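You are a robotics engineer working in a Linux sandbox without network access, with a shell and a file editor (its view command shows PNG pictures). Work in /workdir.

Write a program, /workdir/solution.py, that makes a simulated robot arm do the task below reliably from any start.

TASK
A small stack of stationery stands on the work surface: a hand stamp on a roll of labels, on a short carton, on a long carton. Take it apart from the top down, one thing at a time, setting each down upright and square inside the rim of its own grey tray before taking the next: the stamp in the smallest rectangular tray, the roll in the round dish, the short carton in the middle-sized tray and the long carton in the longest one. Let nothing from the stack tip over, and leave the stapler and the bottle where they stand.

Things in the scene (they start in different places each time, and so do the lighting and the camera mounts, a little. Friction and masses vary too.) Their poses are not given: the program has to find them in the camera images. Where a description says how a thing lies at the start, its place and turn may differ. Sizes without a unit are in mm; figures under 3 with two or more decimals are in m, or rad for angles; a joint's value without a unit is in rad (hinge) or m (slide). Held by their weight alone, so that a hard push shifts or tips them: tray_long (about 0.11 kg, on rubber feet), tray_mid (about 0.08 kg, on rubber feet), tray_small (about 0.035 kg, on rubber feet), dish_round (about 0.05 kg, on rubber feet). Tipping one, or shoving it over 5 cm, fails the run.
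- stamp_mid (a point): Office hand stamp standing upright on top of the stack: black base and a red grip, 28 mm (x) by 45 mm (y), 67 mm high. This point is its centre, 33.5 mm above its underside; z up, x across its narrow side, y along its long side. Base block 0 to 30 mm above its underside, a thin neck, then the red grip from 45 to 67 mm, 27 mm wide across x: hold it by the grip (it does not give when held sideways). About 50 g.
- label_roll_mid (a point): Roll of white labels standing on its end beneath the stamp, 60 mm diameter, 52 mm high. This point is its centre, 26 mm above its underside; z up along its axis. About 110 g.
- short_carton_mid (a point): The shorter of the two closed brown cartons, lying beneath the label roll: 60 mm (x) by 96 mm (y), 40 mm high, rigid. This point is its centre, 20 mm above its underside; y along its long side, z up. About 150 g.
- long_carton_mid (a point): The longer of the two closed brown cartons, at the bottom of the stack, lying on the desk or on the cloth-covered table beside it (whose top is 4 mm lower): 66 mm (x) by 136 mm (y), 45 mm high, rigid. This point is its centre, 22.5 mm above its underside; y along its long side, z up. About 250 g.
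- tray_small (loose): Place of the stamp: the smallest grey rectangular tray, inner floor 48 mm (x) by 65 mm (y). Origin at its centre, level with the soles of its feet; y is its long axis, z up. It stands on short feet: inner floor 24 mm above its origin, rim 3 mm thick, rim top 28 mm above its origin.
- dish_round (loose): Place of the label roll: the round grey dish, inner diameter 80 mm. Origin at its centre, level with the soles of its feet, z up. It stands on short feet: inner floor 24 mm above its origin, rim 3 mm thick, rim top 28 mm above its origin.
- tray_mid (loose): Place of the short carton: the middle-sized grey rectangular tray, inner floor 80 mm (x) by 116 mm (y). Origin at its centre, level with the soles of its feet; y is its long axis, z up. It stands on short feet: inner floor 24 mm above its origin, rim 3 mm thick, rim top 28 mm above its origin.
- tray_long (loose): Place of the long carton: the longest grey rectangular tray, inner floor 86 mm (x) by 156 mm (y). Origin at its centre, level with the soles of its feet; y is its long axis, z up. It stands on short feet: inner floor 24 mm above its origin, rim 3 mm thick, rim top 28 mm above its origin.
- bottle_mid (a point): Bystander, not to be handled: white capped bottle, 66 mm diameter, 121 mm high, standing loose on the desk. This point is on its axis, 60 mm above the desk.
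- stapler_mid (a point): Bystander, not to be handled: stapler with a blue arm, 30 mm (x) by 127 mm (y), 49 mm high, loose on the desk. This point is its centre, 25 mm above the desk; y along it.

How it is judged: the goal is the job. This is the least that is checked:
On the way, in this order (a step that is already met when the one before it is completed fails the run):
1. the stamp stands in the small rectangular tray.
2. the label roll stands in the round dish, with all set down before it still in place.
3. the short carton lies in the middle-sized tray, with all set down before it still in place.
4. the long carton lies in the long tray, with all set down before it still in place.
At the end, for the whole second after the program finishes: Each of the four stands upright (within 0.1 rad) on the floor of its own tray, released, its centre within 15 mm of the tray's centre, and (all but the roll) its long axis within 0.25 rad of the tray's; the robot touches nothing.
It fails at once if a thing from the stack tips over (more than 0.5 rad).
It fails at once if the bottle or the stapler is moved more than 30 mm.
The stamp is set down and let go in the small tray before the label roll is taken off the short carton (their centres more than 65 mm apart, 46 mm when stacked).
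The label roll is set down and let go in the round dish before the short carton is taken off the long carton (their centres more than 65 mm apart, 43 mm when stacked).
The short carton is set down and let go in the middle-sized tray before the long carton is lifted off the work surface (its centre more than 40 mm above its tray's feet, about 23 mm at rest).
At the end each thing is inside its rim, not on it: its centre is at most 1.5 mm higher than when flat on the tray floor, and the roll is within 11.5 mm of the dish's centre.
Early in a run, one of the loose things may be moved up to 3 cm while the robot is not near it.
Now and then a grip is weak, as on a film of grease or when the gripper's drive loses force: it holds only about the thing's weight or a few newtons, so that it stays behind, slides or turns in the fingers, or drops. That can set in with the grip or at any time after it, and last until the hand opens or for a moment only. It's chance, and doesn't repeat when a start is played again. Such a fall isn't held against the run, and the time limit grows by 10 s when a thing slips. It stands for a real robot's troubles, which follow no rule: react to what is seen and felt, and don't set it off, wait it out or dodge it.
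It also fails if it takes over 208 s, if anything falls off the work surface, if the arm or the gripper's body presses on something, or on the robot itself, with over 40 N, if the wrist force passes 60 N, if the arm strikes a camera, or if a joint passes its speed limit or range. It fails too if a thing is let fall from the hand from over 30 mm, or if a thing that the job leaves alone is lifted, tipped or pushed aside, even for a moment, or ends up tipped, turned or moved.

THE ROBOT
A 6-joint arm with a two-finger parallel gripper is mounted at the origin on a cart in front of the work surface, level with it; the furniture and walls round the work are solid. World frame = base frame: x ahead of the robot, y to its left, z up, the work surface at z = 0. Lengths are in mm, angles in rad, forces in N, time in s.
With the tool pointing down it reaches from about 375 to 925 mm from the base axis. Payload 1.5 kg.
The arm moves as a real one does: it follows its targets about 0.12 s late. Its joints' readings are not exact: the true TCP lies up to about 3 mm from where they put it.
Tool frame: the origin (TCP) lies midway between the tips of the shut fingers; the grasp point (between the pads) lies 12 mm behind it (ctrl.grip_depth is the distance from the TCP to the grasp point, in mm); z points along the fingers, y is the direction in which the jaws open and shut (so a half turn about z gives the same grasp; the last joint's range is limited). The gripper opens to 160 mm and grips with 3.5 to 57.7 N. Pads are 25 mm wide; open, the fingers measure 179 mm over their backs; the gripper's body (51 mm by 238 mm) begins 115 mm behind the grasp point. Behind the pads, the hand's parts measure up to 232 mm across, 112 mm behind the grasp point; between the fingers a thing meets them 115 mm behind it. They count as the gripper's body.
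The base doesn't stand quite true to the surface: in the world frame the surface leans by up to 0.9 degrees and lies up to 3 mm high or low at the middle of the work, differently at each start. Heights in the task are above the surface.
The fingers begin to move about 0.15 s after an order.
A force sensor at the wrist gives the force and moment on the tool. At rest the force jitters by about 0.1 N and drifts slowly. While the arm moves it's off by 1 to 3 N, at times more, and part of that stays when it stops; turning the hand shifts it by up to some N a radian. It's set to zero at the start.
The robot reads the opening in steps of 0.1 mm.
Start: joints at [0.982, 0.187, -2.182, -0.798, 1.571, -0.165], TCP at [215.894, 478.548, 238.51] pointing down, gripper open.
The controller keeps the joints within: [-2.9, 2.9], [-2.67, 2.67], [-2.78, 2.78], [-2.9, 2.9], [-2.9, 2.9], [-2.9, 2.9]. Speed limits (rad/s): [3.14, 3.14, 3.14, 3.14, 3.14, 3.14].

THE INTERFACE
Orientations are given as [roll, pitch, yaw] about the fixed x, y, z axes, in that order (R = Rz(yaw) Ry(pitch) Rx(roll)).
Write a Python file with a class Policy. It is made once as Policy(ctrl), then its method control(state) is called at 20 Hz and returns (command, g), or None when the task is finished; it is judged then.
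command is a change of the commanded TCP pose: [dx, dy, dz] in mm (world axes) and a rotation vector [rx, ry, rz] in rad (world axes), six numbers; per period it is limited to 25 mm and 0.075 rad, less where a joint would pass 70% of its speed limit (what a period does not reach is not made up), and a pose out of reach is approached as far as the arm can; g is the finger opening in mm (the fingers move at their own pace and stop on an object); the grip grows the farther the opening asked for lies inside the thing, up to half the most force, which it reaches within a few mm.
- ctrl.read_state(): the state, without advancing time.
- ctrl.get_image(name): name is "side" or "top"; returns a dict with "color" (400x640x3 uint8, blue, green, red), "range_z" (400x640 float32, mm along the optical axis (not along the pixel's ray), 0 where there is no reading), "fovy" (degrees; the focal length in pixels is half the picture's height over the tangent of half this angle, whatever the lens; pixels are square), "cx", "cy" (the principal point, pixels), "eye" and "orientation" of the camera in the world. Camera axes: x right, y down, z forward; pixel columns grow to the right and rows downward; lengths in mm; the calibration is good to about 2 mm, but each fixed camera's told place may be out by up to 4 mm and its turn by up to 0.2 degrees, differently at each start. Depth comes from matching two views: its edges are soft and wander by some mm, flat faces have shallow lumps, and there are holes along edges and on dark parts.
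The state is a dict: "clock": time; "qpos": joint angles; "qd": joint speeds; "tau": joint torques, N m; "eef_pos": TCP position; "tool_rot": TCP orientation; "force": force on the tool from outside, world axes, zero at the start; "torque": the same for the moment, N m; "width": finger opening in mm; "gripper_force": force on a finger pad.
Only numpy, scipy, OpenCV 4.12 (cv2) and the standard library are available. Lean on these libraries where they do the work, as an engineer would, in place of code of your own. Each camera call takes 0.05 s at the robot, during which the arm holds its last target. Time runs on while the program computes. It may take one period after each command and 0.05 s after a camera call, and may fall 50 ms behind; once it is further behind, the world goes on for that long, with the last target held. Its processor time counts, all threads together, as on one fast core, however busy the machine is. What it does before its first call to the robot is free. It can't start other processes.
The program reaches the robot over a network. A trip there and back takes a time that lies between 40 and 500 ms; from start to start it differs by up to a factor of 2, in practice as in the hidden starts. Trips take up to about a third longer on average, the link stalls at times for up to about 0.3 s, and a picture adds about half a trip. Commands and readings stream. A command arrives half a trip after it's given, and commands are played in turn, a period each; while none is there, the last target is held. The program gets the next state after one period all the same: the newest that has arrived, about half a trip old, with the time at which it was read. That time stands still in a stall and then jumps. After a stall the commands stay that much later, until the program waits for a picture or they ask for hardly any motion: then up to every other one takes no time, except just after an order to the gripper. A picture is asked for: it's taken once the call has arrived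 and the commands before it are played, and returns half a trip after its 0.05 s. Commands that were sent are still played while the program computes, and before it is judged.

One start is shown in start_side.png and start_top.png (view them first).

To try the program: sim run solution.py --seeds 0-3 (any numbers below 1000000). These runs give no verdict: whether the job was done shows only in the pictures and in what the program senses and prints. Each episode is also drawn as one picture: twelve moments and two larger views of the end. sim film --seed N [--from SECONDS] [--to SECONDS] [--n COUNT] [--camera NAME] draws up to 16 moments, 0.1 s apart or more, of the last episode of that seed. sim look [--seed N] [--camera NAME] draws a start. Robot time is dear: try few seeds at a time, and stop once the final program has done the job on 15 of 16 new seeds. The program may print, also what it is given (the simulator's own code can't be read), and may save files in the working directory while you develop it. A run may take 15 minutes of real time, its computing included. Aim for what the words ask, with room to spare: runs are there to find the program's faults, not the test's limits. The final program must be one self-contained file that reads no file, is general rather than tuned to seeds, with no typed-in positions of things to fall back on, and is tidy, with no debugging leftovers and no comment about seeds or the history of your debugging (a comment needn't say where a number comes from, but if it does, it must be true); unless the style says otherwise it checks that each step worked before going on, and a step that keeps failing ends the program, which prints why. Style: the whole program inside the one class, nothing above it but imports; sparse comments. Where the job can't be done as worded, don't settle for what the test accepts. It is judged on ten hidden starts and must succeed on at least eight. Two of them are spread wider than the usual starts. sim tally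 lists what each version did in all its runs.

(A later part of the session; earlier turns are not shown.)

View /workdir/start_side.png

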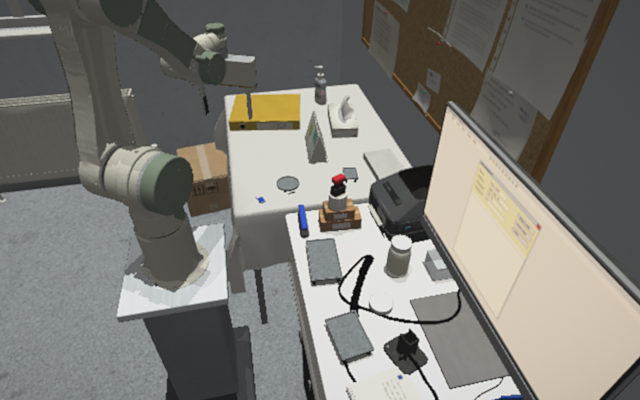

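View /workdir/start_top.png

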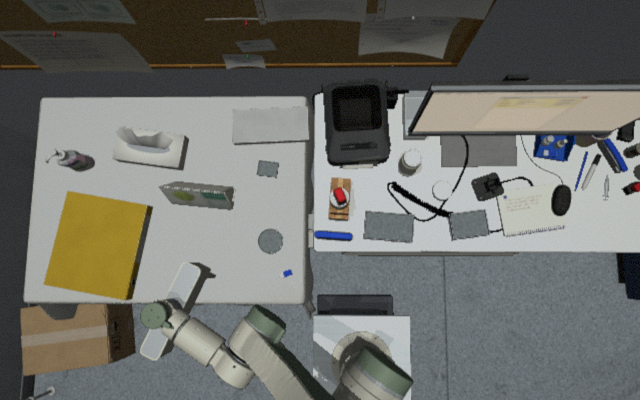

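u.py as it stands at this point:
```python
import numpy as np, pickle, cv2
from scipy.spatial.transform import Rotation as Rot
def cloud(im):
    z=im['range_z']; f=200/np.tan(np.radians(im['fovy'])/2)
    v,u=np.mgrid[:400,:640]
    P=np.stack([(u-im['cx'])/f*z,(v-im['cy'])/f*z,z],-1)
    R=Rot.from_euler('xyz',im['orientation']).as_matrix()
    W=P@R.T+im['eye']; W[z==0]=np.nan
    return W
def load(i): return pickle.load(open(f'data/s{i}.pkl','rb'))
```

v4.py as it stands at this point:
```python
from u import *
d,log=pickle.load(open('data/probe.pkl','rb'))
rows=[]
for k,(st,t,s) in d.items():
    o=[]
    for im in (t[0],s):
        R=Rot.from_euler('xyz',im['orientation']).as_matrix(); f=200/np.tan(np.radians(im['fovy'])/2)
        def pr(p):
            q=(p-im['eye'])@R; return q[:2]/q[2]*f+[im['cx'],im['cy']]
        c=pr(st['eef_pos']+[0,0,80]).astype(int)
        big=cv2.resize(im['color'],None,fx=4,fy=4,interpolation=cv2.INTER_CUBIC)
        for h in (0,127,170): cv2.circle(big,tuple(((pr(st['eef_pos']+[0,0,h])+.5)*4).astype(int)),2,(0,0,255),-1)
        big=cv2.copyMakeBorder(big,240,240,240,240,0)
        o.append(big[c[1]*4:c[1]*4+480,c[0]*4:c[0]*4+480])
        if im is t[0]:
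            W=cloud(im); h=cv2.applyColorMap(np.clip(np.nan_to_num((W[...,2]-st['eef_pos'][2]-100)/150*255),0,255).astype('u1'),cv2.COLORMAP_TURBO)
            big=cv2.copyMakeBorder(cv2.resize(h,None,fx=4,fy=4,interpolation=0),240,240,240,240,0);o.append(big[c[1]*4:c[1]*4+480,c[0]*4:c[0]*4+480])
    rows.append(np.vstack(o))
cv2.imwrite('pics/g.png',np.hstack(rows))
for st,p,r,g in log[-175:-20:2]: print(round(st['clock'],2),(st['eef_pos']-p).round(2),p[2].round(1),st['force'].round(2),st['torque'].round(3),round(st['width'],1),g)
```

```bash
cd /workdir; cat > solution.py <<'E'
from itertools import product
from types import SimpleNamespace

import cv2
import numpy as np
from scipy.spatial.transform import Rotation


class Policy:
    """Unstacks four things into their trays. Lengths in mm; a pose is (x, y, heading of the long axis)."""

    class Failure(Exception):
        pass

    # width, length: the outline seen from above; low, top: its heights above the underside.
    # tips: fingertip heights to choose from; stacked: height of the underside in the stack.
    THINGS = [
        SimpleNamespace(name="stamp", width=27, length=43, low=45, top=67, round=False,
                        colour="red", stacked=137, tips=(39,), inner=(48, 65)),
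        SimpleNamespace(name="label roll", width=60, length=60, low=0, top=52, round=True,
                        colour="white", stacked=85, tips=(18, 30), inner=(80, 80)),
        SimpleNamespace(name="short carton", width=60, length=96, low=0, top=40, round=False,
                        colour="brown", stacked=45, tips=(13, 22), inner=(80, 116)),
        SimpleNamespace(name="long carton", width=66, length=136, low=0, top=45, round=False,
                        colour="brown", stacked=0, tips=(14, 26), inner=(86, 156)),
    ]
    HAND_TOP = SimpleNamespace(width=45, length=232, low=222, top=222, round=False)
    TRAY_FLOOR = 24
    AREA = (230, 800, -560, 640)
    LOOKOUT = np.array([110.0, 470.0, 260.0])
    TRAVEL_Z = 255.0
    MIN_REACH = 400.0
    DT = 0.05
    TIME_LIMIT = 208.0

    def __init__(self, ctrl):
        cv2.setNumThreads(1)
        self.ctrl = ctrl
        self.state = None
        self.job = self.run()
        self.opening = 160.0
        self.held_width = None
        self.pos = self.yaw = None
        self.tilt = np.zeros(3)
        self.camera_error = np.zeros(3)
        self.slope = np.zeros(2)
        self.trays = [SimpleNamespace(name="tray of the " + t.name, width=t.inner[0] + 6, length=t.inner[1] + 6,
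                                      low=21, top=28, round=t.round, colour="grey", pose=None)
                      for t in self.THINGS]

    def control(self, state):
        self.state = state
        try:
            return next(self.job), self.opening
        except StopIteration:
            return None
        except self.Failure as why:
            print("Stopped:", why)
            return None

    # ---- the job ----

    def run(self):
        self.resync()
        yield from self.calibrate()
        view = yield from self.look()
        self.measure_slope(view, self.snap("side", 2))
        self.find_trays(view)
        near = None
        for thing, tray in zip(self.THINGS, self.trays):
            found = self.find_thing(view, thing, near, 70, [thing.stacked])
            if found is None:
                raise self.Failure(f"the {thing.name} is not to be seen on the stack")
            near = found.pose[:2]
            view = yield from self.deliver(view, thing, tray, found)
        print("All four things are in their trays.")

    def deliver(self, view, thing, tray, found):
        self.track_tray(view, tray)
        for _ in range(5):
            plan = self.plan_grasp(view, thing, found, tray)
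            if (yield from self.pick(thing, plan)) and (yield from self.carry(view, thing, tray, plan)):
                yield from self.set_down(plan)
            last = self.pos[:2].copy()
            yield from self.let_go(plan)
            view = yield from self.look()
            levels = sorted({0, self.TRAY_FLOOR, thing.stacked} | {t.stacked for t in self.THINGS[2:]})
            found = self.find_thing(view, thing, last, 60, levels) or self.find_thing(view, thing, last, 400, levels)
            if found is None:
                raise self.Failure(f"the {thing.name} is nowhere to be seen upright")
            self.track_tray(view, tray, (thing, found))
            room = self.room_in_tray(thing, found, tray)
            if room > 2:
                print(f"{thing.name}: in its tray, {room:.1f} mm from the rim")
                return view
            print(f"{thing.name}: not clear inside its tray, taking it again")
        raise self.Failure(f"the {thing.name} could not be put in its tray")

    def calibrate(self):
        """Finds the top camera's sideways error from the top face of the gripper's body."""
        eye = self.ctrl.get_image("top")["eye"]
        spot = np.array([max(eye[0], self.MIN_REACH), eye[1], self.TRAVEL_Z])
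        yield from self.move([self.beside(z=self.TRAVEL_Z), spot], np.arctan2(spot[1], spot[0]))
        yield from self.settle()
        view = self.snap("top", 2)
        axis = Rotation.from_euler("xyz", self.state["tool_rot"]).apply([0, 0, -self.HAND_TOP.top])
        expected = self.state["eef_pos"] + axis
        guess = np.array([*expected[:2], self.yaw + np.pi / 2])
        seen, score = self.fit(view, self.HAND_TOP, guess, self.pos[2], 12, 0, depth_weight=0)
        if np.abs(seen - guess).max() > 12:
            raise self.Failure("the gripper is not where the top camera should see it")
        self.camera_error = np.array([*(seen - guess)[:2], 0])

    def look(self):
        up = self.beside(z=self.TRAVEL_Z)
        yield from self.move([up, self.LOOKOUT], np.pi / 2 if abs(self.yaw) > 0.8 else 0.0, turn_from=1)
        yield from self.settle()
        return self.snap("top", 4)

    def pick(self, thing, plan):
        self.opening = plan.open
        above = np.array([*plan.pick[:2], self.TRAVEL_Z])
        hover = plan.pick + [0, 0, thing.top - plan.tip + 15]
        yield from self.move([above, hover], plan.pick_yaw, turn_to=1)
        yield from self.settle()
        if not (yield from self.descend(plan.pick, 35, 8)):
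            print(f"{thing.name}: the fingers met something on the way down")
            return False
        yield from self.settle()
        for _ in range(3):
            yield from self.work_fingers(plan.span - 8)
            if abs(self.state["width"] - plan.span) > 5:
                print(f"{thing.name}: gripped {self.state['width']:.1f} mm instead of {plan.span} mm")
                return False
            if self.state["gripper_force"] > 12:
                break
            print(f"{thing.name}: weak grip, gripping again")
            yield from self.work_fingers(plan.span + 12)
        self.held_width = self.state["width"]
        yield from self.move([plan.pick + [0, 0, thing.top - plan.tip + 8]], speed=80)
        yield from self.settle()
        return self.holding(thing)

    def carry(self, view, thing, tray, plan):
        hover = plan.place + [0, 0, 32]
        z = max(self.pos[2], hover[2], self.carry_height(view, thing, plan))
        path = [self.beside(z=z), np.array([*hover[:2], z]), hover]
        for command in self.move(path, plan.place_yaw, speed=260, accel=600, turn_from=1, turn_to=2):
            if not self.holding(thing):
                yield from self.brake()
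                return False
            yield command
        yield from self.settle()
        return self.holding(thing)

    def set_down(self, plan):
        if (yield from self.descend(plan.place + [0, 0, 6], 8, 2.5)):
            if (yield from self.descend(plan.place - [0, 0, 12], 2.5, 1.5)):
                print("no contact felt with the tray")

    def let_go(self, plan):
        self.held_width = None
        yield from self.work_fingers(min(max(self.state["width"], plan.span) + 22, 160))
        yield from self.move([self.pos + [0, 0, 40]], speed=120)

    def holding(self, thing):
        if self.state["width"] > self.held_width - 4:
            return True
        print(f"{thing.name}: slipped out of the fingers")
        return False

    def room_in_tray(self, thing, found, tray):
        if found.level != self.TRAY_FLOOR:
            return -np.inf
        if thing.round:
            return (thing.inner[0] - thing.width) / 2 - np.linalg.norm((found.pose - tray.pose)[:2])
        corners = self.to_world(np.array(list(product((-.5, .5), repeat=2))) * [thing.length, thing.width], found.pose)
        return (np.array(thing.inner[::-1]) / 2 - np.abs(self.to_local(corners, tray.pose))).min()

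    # ---- planning ----

    def plan_grasp(self, view, thing, found, tray):
        """Picks the grasp that leaves the hand room both at the thing and at its tray."""
        points = self.obstacles(view, thing, found)
        ends = [np.array([*pose[:2], self.ground(pose) + level])
                for pose, level in ((found.pose, found.level), (tray.pose, self.TRAY_FLOOR))]
        nearby = [points[np.linalg.norm(points[:, :2] - end[:2], axis=1) < 170] for end in ends]
        if thing.round:
            turns = np.arange(-12, 13) * np.pi / 12
            grips = [(thing.width, 0, turns, turns)]
        else:
            turns = np.arange(-2, 3) * np.pi
            grips = [(span, cost, found.pose[2] + side + turns, tray.pose[2] + side + turns)
                     for span, cost, side in ((thing.width, 0, 0), (thing.length, 8, np.pi / 2))]
        plans = []
        for (span, cost, *yaws), (rank, tip) in product(grips, enumerate(thing.tips)):
            opening = min(span + 36, 160)
            choices = [[(yaw, self.clearance(near, end + [0, 0, tip], yaw, gap))
                        for yaw in options if abs(yaw - np.arctan2(end[1], end[0]) + 0.2) < 2.6]
                       for options, end, near, gap in zip(yaws, ends, nearby, (opening, span + 22))]
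            for (a, room_a), (b, room_b) in product(*choices):
                room = min(room_a, room_b)
                merit = min(room, 20) - cost - 3 * rank - abs(a - b) - 0.3 * abs(a - self.yaw)
                plans.append(SimpleNamespace(merit=merit, room=room, span=span, open=opening, tip=tip, points=points,
                                             pick=ends[0] + [0, 0, tip], pick_yaw=a,
                                             place=ends[1] + [0, 0, tip], place_yaw=b))
        return max(plans, key=lambda p: p.merit)

    def obstacles(self, view, thing, found):
        """Points that stand up from the surface, without the arm and without the thing itself."""
        xyz, height = view.xyz[view.height > 12], view.height[view.height > 12]
        keep = (xyz[:, 0] > self.AREA[0]) & ~((height > 240) & (xyz[:, 0] < 480))
        rays = (xyz - view.eye) / (xyz[:, 2:] - view.eye[2])
        for level in (0, thing.top / 2, thing.top):
            z = self.ground(found.pose) + found.level + level
            local = self.to_local((view.eye + rays * (z - view.eye[2]))[:, :2], found.pose)
            keep &= (np.abs(local) > np.array([thing.length, thing.width]) / 2 + 15).any(axis=1)
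        return np.c_[xyz[keep, :2], height[keep] + self.ground(xyz[keep])]

    def clearance(self, points, tcp, yaw, opening):
        across, along = np.abs(self.to_local(points[:, :2], [tcp[0], tcp[1], yaw])).T
        rise = points[:, 2] - tcp[2]
        # Depth rounds off thin tops, so height under the body counts for less.
        body = np.maximum.reduce([across - 26, along - 119, (112 + self.ctrl.grip_depth - rise - 15) / 1.5])
        fingers = np.maximum.reduce([across - 13, along - opening / 2 - 10, 12 - 2 * rise])
        return min(body.min(initial=99), fingers.min(initial=99) + 8)

    def carry_height(self, view, thing, plan):
        route = self.route([plan.pick, plan.place])[0][::4]
        points = plan.points[plan.points[:, 2] > 35]
        gap = np.full(len(points), np.inf)
        for spot in route:
            gap = np.minimum(gap, np.linalg.norm(points[:, :2] - spot[:2], axis=1))
        under_thing = points[gap < np.hypot(thing.width, thing.length) / 2 + 25, 2].max(initial=30)
        under_hand = points[(gap < 135) & (points[:, 2] < 260), 2].max(initial=0)
        return min(max(under_thing + 35 + plan.tip, under_hand - 85), self.TRAVEL_Z)

    # ---- motion ----

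    def resync(self):
        self.pos = np.array(self.state["eef_pos"], float)
        self.yaw = self.state["tool_rot"][2]
        down = Rotation.from_euler("xyz", [np.pi, 0, self.yaw])
        self.tilt = (down * Rotation.from_euler("xyz", self.state["tool_rot"]).inv()).as_rotvec()

    def beside(self, z):
        return np.array([self.pos[0], self.pos[1], max(z, self.pos[2])])

    def step(self, pos, yaw):
        self.velocity = np.r_[pos - self.pos, yaw - self.yaw]
        lean = np.clip(self.tilt, -0.002, 0.002)
        self.pos, self.yaw, self.tilt = np.array(pos), yaw, self.tilt - lean
        return np.r_[self.velocity[:3], lean + [0, 0, self.velocity[3]]]

    def route(self, corners):
        """Points every 2 mm along the corners, kept off the base, and the index of each corner."""
        legs = [np.linspace(a, b, int(np.linalg.norm(b - a) / 2) + 2) for a, b in zip(corners, corners[1:])]
        for leg in legs:
            reach = np.linalg.norm(leg[:, :2], axis=1, keepdims=True)
            leg[:, :2] *= np.maximum(1, min(self.MIN_REACH, reach[0, 0], reach[-1, 0]) / reach)
        return np.vstack(legs), np.cumsum([0] + [len(leg) for leg in legs])

    def move(self, corners, yaw=None, speed=450, accel=900, turn_from=0, turn_to=None):
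        """Follows the corners with smoothed speed, turning the hand between two of them."""
        points, marks = self.route([self.pos, *corners])
        span = marks[turn_from], marks[-1 if turn_to is None else turn_to] - 1
        yaws = np.interp(np.arange(len(points)), span, (self.yaw, self.yaw if yaw is None else yaw))
        pieces = np.maximum(np.linalg.norm(np.diff(points, axis=0), axis=1) / speed, np.abs(np.diff(yaws)) / 1.2)
        times = np.r_[0, np.cumsum(pieces + 1e-6)]
        window = np.hanning(max(int(1.3 * speed / accel / self.DT), 5) + 2)[1:-1]
        for mark in marks[1:-1]:
            times[mark:] += 0.35 * len(window) * self.DT
        ticks = np.arange(1 - len(window), times[-1] / self.DT + len(window)) * self.DT
        track = [np.convolve(np.interp(ticks, times, column), window / window.sum(), "valid")
                 for column in (*points.T, yaws)]
        for pose in np.transpose(track):
            yield self.step(pose[:3], pose[3])

    def brake(self):
        velocity = self.velocity
        for share in np.linspace(1, 0, 7)[1:]:
            yield self.step(self.pos + share * velocity[:3], self.yaw + share * velocity[3])

    def flush(self):
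        # A picture returns only when every command sent has been played.
        self.ctrl.get_image("side")
        yield np.zeros(6)

    def settle(self):
        yield from self.flush()
        start = self.state["clock"]
        while (waited := self.state["clock"] - start) < 1.5:
            if waited >= 0.25 and np.abs(self.state["qd"]).max() < 0.006:
                break
            yield np.zeros(6)
        self.resync()

    def descend(self, goal, speed, limit):
        """Lowers the hand until it feels the limit in N; True if it got to the goal untouched."""
        forces, heights, clock = [], [], None
        yield from self.move([np.array([goal[0], goal[1], self.pos[2]])], speed=40)
        rest = self.state["force"][2]
        while self.pos[2] > goal[2]:
            forces.append(self.state["force"][2])
            heights.append(self.state["eef_pos"][2])
            if forces[-1] - rest > limit:
                yield self.step(np.array([*self.pos[:2], heights[-1]]), self.yaw)
                yield from self.settle()
                return False
            # While the link stalls, no more steps are queued.
            fresh, clock = self.state["clock"] != clock, self.state["clock"]
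            drop = min(speed * self.DT * fresh, self.pos[2] - goal[2] + 1e-6)
            yield self.step(self.pos - [0, 0, drop], self.yaw)
        return True

    def work_fingers(self, opening):
        self.opening = opening
        yield np.zeros(6)
        yield from self.flush()
        start = since = self.state["clock"]
        width = self.state["width"]
        while self.state["clock"] - start < 3:
            if abs(self.state["width"] - width) > 0.25:
                since, width = self.state["clock"], self.state["width"]
            if self.state["clock"] - start > 0.45 and self.state["clock"] - since > 0.2:
                break
            yield np.zeros(6)

    # ---- vision ----

    def snap(self, name, count):
        """Averages pictures; adds each pixel's world point and its height above the surface."""
        frames = [self.ctrl.get_image(name) for _ in range(count)]
        first = frames[0]
        ranges = np.array([f["range_z"] for f in frames])
        readings = (ranges > 0).sum(axis=0)
        depth = np.where(readings > 0, ranges.sum(axis=0) / np.maximum(readings, 1), np.nan)
        view = SimpleNamespace(colour=np.mean([f["color"] for f in frames], axis=0, dtype=np.float32),
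                               eye=first["eye"] - (self.camera_error if name == "top" else 0),
                               turn=Rotation.from_euler("xyz", first["orientation"]).as_matrix(),
                               focal=depth.shape[0] / 2 / np.tan(np.radians(first["fovy"]) / 2),
                               centre=np.array([first["cx"], first["cy"]]))
        rows, columns = np.indices(depth.shape)
        rays = np.dstack([(np.dstack([columns, rows]) - view.centre) / view.focal, np.ones(depth.shape)])
        view.xyz = (rays * depth[..., None]) @ view.turn.T + view.eye
        x, y, z = np.moveaxis(view.xyz, -1, 0)
        flat = (x > self.AREA[0]) & (x < self.AREA[1]) & (y > self.AREA[2]) & (y < self.AREA[3]) & (np.abs(z) < 25)
        terms = np.c_[x[flat], y[flat], np.ones(flat.sum())][::3]
        inliers = np.ones(len(terms), bool)
        for tolerance in (12, 8, 6, 6):
            view.plane = np.linalg.lstsq(terms[inliers], z[flat][::3][inliers], rcond=None)[0]
            inliers = np.abs(terms @ view.plane - z[flat][::3]) < tolerance
        view.height = (z - view.plane[0] * x - view.plane[1] * y - view.plane[2]).astype(np.float32)
        view.white = np.median(view.colour[flat][::3][inliers], axis=0)
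        known = np.isfinite(view.height).astype(np.float32)
        patched = cv2.blur(np.nan_to_num(view.height), (5, 5)) / np.maximum(cv2.blur(known, (5, 5)), 1e-3)
        view.relief = np.where(known > 0, view.height, patched)
        return view

    def measure_slope(self, *views):
        self.slope = np.mean([view.plane[:2] for view in views], axis=0)

    def ground(self, point):
        # Depth gives the lean well but not the height, which is taken as midway between desk and cloth.
        middle = np.array([np.mean(self.AREA[:2]), np.mean(self.AREA[2:])])
        return (np.asarray(point)[..., :2] - middle) @ self.slope - 2

    @staticmethod
    def to_world(local, pose):
        x, y, heading = np.moveaxis(np.asarray(pose)[..., None, :], -1, 0)
        c, s = np.cos(heading), np.sin(heading)
        return np.stack([x + c * local[:, 0] - s * local[:, 1], y + s * local[:, 0] + c * local[:, 1]], axis=-1)

    @staticmethod
    def to_local(points, pose):
        c, s = np.cos(pose[2]), np.sin(pose[2])
        return (points - np.asarray(pose[:2])) @ np.array([[c, -s], [s, c]])

    @staticmethod
    def sample(view, image, xy, z):
        """The image's values where the camera sees the world points."""
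        seen = xy @ view.turn[:2] + (np.asarray(z)[..., None] * view.turn[2] - view.eye @ view.turn)
        pixels = (seen[..., :2] / seen[..., 2:] * view.focal + view.centre).astype(np.float32)
        return cv2.remap(image, pixels, None, cv2.INTER_LINEAR)

    @staticmethod
    def likeness(view, colour):
        def ramp(value, zero, one):
            return np.clip((value - zero) / (one - zero), 0, 1)

        blue, green, red = np.moveaxis(view.colour / view.white + 0.02, -1, 0)
        if colour == "red":
            return ramp(red / np.maximum(green, blue), 1.5, 2.5) * ramp(red, 0.15, 0.25)
        if colour == "brown":
            return ramp(red / blue, 1.25, 1.6) * ramp(red / green, 2.2, 1.8)
        neutral = ramp(np.abs(np.log(red / blue)), 0.45, 0.3)
        if colour == "white":
            return neutral * ramp(green, 0.35, 0.6)
        return neutral * ramp(green, 0.18, 0.3) * ramp(green, 1.0, 0.88)

    @staticmethod
    def outline(shape):
        """Points round the shape and their outward normals."""
        if shape.round:
            angles = np.linspace(0, 2 * np.pi, 48, endpoint=False)
            normals = np.c_[np.cos(angles), np.sin(angles)]
            return normals * shape.width / 2, normals
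        half = np.array([shape.length, shape.width]) / 2
        points, normals = [], []
        for normal in np.array([[1, 0], [-1, 0], [0, 1], [0, -1]]):
            along = np.abs(normal[::-1])
            reach = half @ along - 4
            for offset in np.linspace(-reach, reach, int(np.clip(reach / 1.5, 8, 18))):
                points.append(normal * half + along * offset)
                normals.append(normal)
        return np.array(points), np.array(normals, float)

    def search(self, view, shape, level, near=None, radius=None, taken=()):
        """Rough poses, best first, where colour and height fill the shape's outline and no more."""
        cell = 4
        x0, x1, y0, y1 = self.AREA if near is None else np.repeat(near, 2) + np.tile([-1, 1], 2) * (radius + 90)
        grid = np.moveaxis(np.mgrid[x0:x1:cell, y0:y1:cell], 0, -1)
        z = self.ground(grid) + level + shape.top
        error = self.sample(view, view.relief, grid, z) - level - shape.top
        if shape.colour == "grey":
            right_height = np.clip((16 - np.abs(error + 4)) / 8, 0, 1)
        else:
            right_height = np.clip(1 - np.abs(error) / (45 if shape.colour == "red" else 25), 0, 1)
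        evidence = self.sample(view, self.likeness(view, shape.colour), grid, z) * right_height
        for other in taken:
            evidence[(np.abs(self.to_local(grid, other.pose)) < [other.length / 2, other.width / 2]).all(axis=-1)] = 0
        size = int(np.hypot(shape.length, shape.width) / 2 / cell) + 4
        patch = np.moveaxis(np.mgrid[-size:size + 1, -size:size + 1], 0, -1) * cell
        headings = [0] if shape.round else np.arange(18) * np.pi / 18
        scores = []
        for heading in headings:
            local = np.abs(self.to_local(patch, (0, 0, heading)))
            outside = (np.linalg.norm(local, axis=-1) - shape.width / 2 if shape.round
                       else (local - [shape.length / 2, shape.width / 2]).max(axis=-1))
            inner, ring = outside < 0, (outside > 2) & (outside < 14)
            scores.append(cv2.filter2D(evidence, -1, inner / inner.sum() - ring / ring.sum(),
                                       borderType=cv2.BORDER_CONSTANT))
        best, heading = np.max(scores, axis=0), np.take(headings, np.argmax(scores, axis=0))
        if near is not None:
            best[np.linalg.norm(grid - near, axis=-1) > radius] = -1
        peaks = np.argwhere((best == cv2.dilate(best, np.ones((13, 13)))) & (best > 0.25))
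        return sorted(((best[i, j], np.r_[grid[i, j], heading[i, j]]) for i, j in peaks), key=lambda p: -p[0])

    def fit(self, view, shape, guess, base, reach, swing, depth_weight=1.0):
        """The pose near the guess whose outline, as the camera sees it, lies best on edges; and its score."""
        points, normals = self.outline(shape)
        centres, outward = self.to_world(points, guess), self.to_world(normals, (0, 0, guess[2]))
        facing = ((view.eye[:2] - centres) * outward).sum(axis=1) > 0
        z = base + np.where(facing, shape.low, shape.top)
        if shape.top - shape.low > 30:
            points, normals = np.vstack([points, points[facing]]), np.vstack([normals, normals[facing]])
            z = np.r_[z, np.full(facing.sum(), base + shape.top)]
        image = np.log(view.colour + 20)
        if getattr(shape, "colour", None) == "red":
            image = image[..., 2:] - image[..., :2]
        pose, swing = np.array(guess), 0 if shape.round else swing
        for span, turn, count in ((reach, swing, int(reach / 1.5) * 2 + 1), (1.5, swing / 4, 7)):
            shifts = np.linspace(-span, span, count)
            poses = pose + np.array(list(product(shifts, shifts, np.linspace(-turn, turn, 9 if turn else 1))))
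            spots = self.to_world(points, poses)
            out = self.to_world(normals, poses * [0, 0, 1])
            jump = self.sample(view, image, spots + 2.5 * out, z) - self.sample(view, image, spots - 2.5 * out, z)
            scores = np.sqrt(np.minimum(np.linalg.norm(jump, axis=-1), 1.2)).mean(axis=1)
            if depth_weight:
                fall = (self.sample(view, view.relief, spots - 7 * out, z)
                        - self.sample(view, view.relief, spots + 7 * out, z))
                scores += 0.5 * depth_weight * np.clip(fall / min(shape.top, 40), 0, 1).mean(axis=1)
            pose = poses[scores.argmax()]
        return pose, scores.max()

    def find_trays(self, view):
        taken = []
        for tray in self.trays[::-1]:
            options = []
            for rough, guess in self.search(view, tray, 0, taken=taken)[:3]:
                pose, score = self.fit(view, tray, guess, self.ground(guess), 9, 0.16)
                options.append((rough + score, pose))
            if not options:
                raise self.Failure(f"the {tray.name} is not to be seen")
            tray.pose = max(options, key=lambda option: option[0])[1]
            taken.append(tray)

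    def track_tray(self, view, tray, content=None):
        if content and np.linalg.norm((content[1].pose - tray.pose)[:2]) < tray.length / 2 + 30:
            return
        options = self.search(view, tray, 0, tray.pose[:2], 55, [t for t in self.trays if t is not tray])
        if not options:
            raise self.Failure(f"the {tray.name} is no longer to be seen")
        tray.pose = self.fit(view, tray, options[0][1], self.ground(tray.pose), 9, 0.16)[0]

    def find_thing(self, view, thing, near, radius, levels):
        """The upright thing's pose and the level it stands on, or None."""
        options = [(*option, level) for level in levels
                   for option in self.search(view, thing, level, near, radius)[:1]]
        if not options:
            return None
        rough, guess, level = max(options, key=lambda option: option[0])
        pose, score = self.fit(view, thing, guess, self.ground(guess) + level, 8, 0.2, depth_weight=0.3)
        return SimpleNamespace(pose=pose, level=level, rough=rough, score=score)
E
cat > off.py <<'E'
from u import *
import sys,time
from solution import Policy
class C:
    grip_depth=12
    def __init__(s,d): s.d=d
    def get_image(s,n): return s.d[n,0]
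def draw(P,view,shape,pose,base,sz=130,k=2.2):
    g=np.moveaxis(np.mgrid[sz/2:-sz/2:-1/k,sz/2:-sz/2:-1/k],0,-1)+pose[:2]
    im=P.sample(view,view.colour,g,np.full(g.shape[:2],base+shape.top)).astype('u1')
    for p in P.to_world(P.outline(shape)[0],pose):
        r,c=(sz/2-(p-pose[:2]))*k; cv2.circle(im,(int(round(c)),int(round(r))),1,(0,255,0),-1)
    return im
if __name__=='__main__':
  rows=[]
  for i in range(24):
    P=Policy(C(load(i))); t=time.process_time()
    v=P.snap('top',1); s=P.snap('side',1); P.measure_slope(v,s); t1=time.process_time(); P.find_trays(v); t2=time.process_time()
    f=P.find_thing(v,P.THINGS[0],None,70,[137]); t3=time.process_time()
    print(i,[tr.pose.round(1).tolist() for tr in P.trays],f.pose.round(2),round(f.rough,2),round(f.score,2),np.round([t1-t,t2-t1,t3-t2],2))
    rows.append(np.hstack([draw(P,v,tr,tr.pose,P.ground(tr.pose),sz,240/sz)[:240,:240] for tr,sz in zip(P.trays,(120,120,160,200))]+[draw(P,v,P.THINGS[0],f.pose,P.ground(f.pose)+137,80,3)[:240,:240]]))
  for k in range(2): cv2.imwrite(f'pics/o{k}.png',np.hstack([np.vstack(rows[k*12:k*12+6]),np.vstack(rows[k*12+6:k*12+12])]))
  d,log=pickle.load(open('data/probe.pkl','rb'))
  for k,(st,t,s) in d.items():
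    P=Policy(C({('top',0):t[0]})); v=P.snap('top',1)
    e=st['eef_pos']+Rot.from_euler('xyz',st['tool_rot']).apply([0,0,-222]); g=np.r_[e[:2],st['tool_rot'][2]+np.pi/2]
    for w,l in((45,232),(51,238)):
        P.HAND_TOP.width,P.HAND_TOP.length=w,l
        p,sc=P.fit(v,P.HAND_TOP,g,st['eef_pos'][2],12,0,0); print(k,w,p-g,sc)
    cv2.imwrite(f'pics/hand{k}.png',draw(P,v,P.HAND_TOP,p,st['eef_pos'][2],280,3))
E
python3 off.py
```

View /workdir/pics/o0.png

View /workdir/pics/o1.png

View /workdir/pics/handa.png

```text
0 [[465.5, 349.0, 1.6], [470.5, -263.0, 0.0], [332.0, 306.0, 1.4], [477.5, -96.0, 1.6]] [5.287e+02 9.250e+01 4.200e-01] 0.36 1.0 [0.07 0.37 0.06]
1 [[307.5, 303.5, 1.4], [508.5, 25.0, 0.0], [507.5, -117.0, 1.7], [456.5, -339.5, 1.4]] [548.1  309.1    1.05] 0.55 1.06 [0.05 0.38 0.06]
2 [[480.0, -122.5, 1.4], [354.5, 440.0, 0.0], [470.0, -279.0, 1.4], [562.5, 18.5, 1.4]] [491.6  333.1    2.54] 0.41 1.02 [0.05 0.36 0.06]
3 [[524.0, -269.0, 1.6], [650.0, 302.0, 0.0], [409.0, -189.5, 1.5], [379.0, 424.5, 1.8]] [521.7   50.7    1.86] 0.42 1.1 [0.04 0.37 0.06]
4 [[319.5, 379.0, 1.5], [450.5, -83.5, 0.0], [522.5, -211.5, 1.4], [597.0, 305.0, 1.4]] [532.4   68.     1.15] 0.49 1.15 [0.03 0.36 0.06]
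5 [[341.0, 392.0, 1.5], [417.0, -262.5, 0.0], [507.0, 59.5, 1.4], [524.0, -124.0, 1.5]] [517.7  310.7    2.56] 0.45 1.03 [0.04 0.37 0.06]
6 [[419.5, -331.0, 1.7], [551.5, -130.5, 0.0], [548.5, 73.0, 1.5], [392.0, 337.0, 1.5]] [621.2  320.5    0.97] 0.36 0.89 [0.04 0.4  0.06]
7 [[523.5, -323.0, 1.5], [515.5, 343.5, 0.0], [500.0, -187.5, 1.7], [370.0, 358.0, 1.5]] [540.7   30.4    1.15] 0.44 1.11 [0.04 0.37 0.06]
8 [[423.5, -71.5, 1.5], [661.5, 278.0, 0.0], [430.5, 328.0, 1.5], [467.0, -222.5, 1.7]] [539.6   13.6    0.97] 0.46 1.11 [0.04 0.38 0.07]
9 [[524.5, -160.0, 1.4], [469.0, -330.0, 0.0], [427.0, -9.5, 1.7], [355.5, 397.0, 1.7]] [507.6  252.     2.95] 0.39 1.06 [0.04 0.37 0.07]
10 [[445.5, 291.5, 1.5], [627.0, 280.0, 0.0], [433.5, -381.0, 1.7], [466.0, -184.5, 1.4]] [544.2   -5.9    0.97] 0.58 0.95 [0.04 0.38 0.06]
11 [[551.5, -219.0, 1.6], [421.0, 401.0, 0.0], [425.5, -221.0, 1.4], [633.0, 323.5, 1.4]] [441.5  -60.     3.05] 0.63 1.07 [0.04 0.39 0.06]
12 [[414.5, -72.0, 1.6], [522.5, 91.5, 0.0], [391.5, 444.0, 1.4], [490.0, -225.0, 1.4]] [551.6  301.1    2.09] 0.46 1.03 [0.04 0.41 0.07]
13 [[506.5, -319.5, 1.7], [541.5, -131.0, 0.0], [525.5, 35.0, 1.4], [326.5, 301.5, 1.5]] [569.2  300.5    1.07] 0.46 0.88 [0.04 0.45 0.07]
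14 [[477.5, 307.5, 1.4], [423.5, -392.5, 0.0], [627.0, 310.0, 1.7], [464.0, -175.5, 1.7]] [508.7   44.     1.41] 0.37 1.12 [0.04 0.43 0.07]
15 [[417.0, -151.5, 1.7], [519.0, -284.5, 0.0], [628.0, 292.0, 1.5], [387.5, 463.5, 1.4]] [466.    -2.1    1.22] 0.47 0.96 [0.04 0.43 0.07]
16 [[582.0, 36.0, 1.6], [461.5, -296.5, 0.0], [450.5, 277.5, 1.7], [535.5, -146.5, 1.5]] [565.7  328.2    1.46] 0.5 1.07 [0.04 0.42 0.07]
17 [[540.0, -169.0, 1.6], [556.0, 347.5, 0.0], [445.5, -342.5, 1.6], [371.0, 383.0, 1.5]] [537.7   20.5    2.66] 0.55 0.93 [0.04 0.39 0.06]
18 [[514.5, -49.0, 1.7], [619.0, 273.5, 0.0], [409.5, 381.5, 1.6], [456.0, -210.0, 1.4]] [ 4.916e+02  1.035e+02 -4.000e-02] 0.38 1.11 [0.05 0.43 0.07]
19 [[466.0, -280.0, 1.5], [445.0, -97.0, 0.0], [492.0, 284.0, 1.6], [627.5, 306.0, 1.4]] [420.9  78.1   1.8] 0.5 1.03 [0.04 0.4  0.07]
20 [[435.0, -224.0, 1.4], [518.5, 44.5, 0.0], [442.0, -361.0, 1.8], [369.5, 397.5, 1.6]] [503.6  286.9    2.08] 0.57 1.08 [0.04 0.4  0.07]
21 [[349.5, 370.0, 1.6], [528.0, 102.0, 0.0], [457.0, -327.5, 1.4], [479.5, -148.0, 1.4]] [526.5  264.8    2.97] 0.38 0.86 [0.04 0.41 0.07]
22 [[598.0, 304.0, 1.4], [496.0, -165.5, 0.0], [500.5, -300.0, 1.7], [346.5, 300.5, 1.6]] [529.7  -24.5    3.04] 0.5 1.13 [0.04 0.39 0.06]
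23 [[397.0, 374.0, 1.5], [496.0, -277.0, 0.0], [429.5, -48.5, 1.4], [555.0, -132.0, 1.4]] [5.527e+02 3.096e+02 3.100e-01] 0.47 1.03 [0.05 0.43 0.07]
a 45 [ -6. -13.   0.] 0.45121288
a 51 [ -4.  -10.5   0. ] 0.46615198
b 45 [0.5 0.5 0. ] 0.52145547
b 51 [-4.  1.  0.] 0.5187733
c 45 [-2.  7.  0.] 0.5512647
c 51 [-4.  5.  0.] 0.5718119
d 45 [-3.   4.5  0. ] 0.4651194
d 51 [-3.   1.5  0. ] 0.49553823
```

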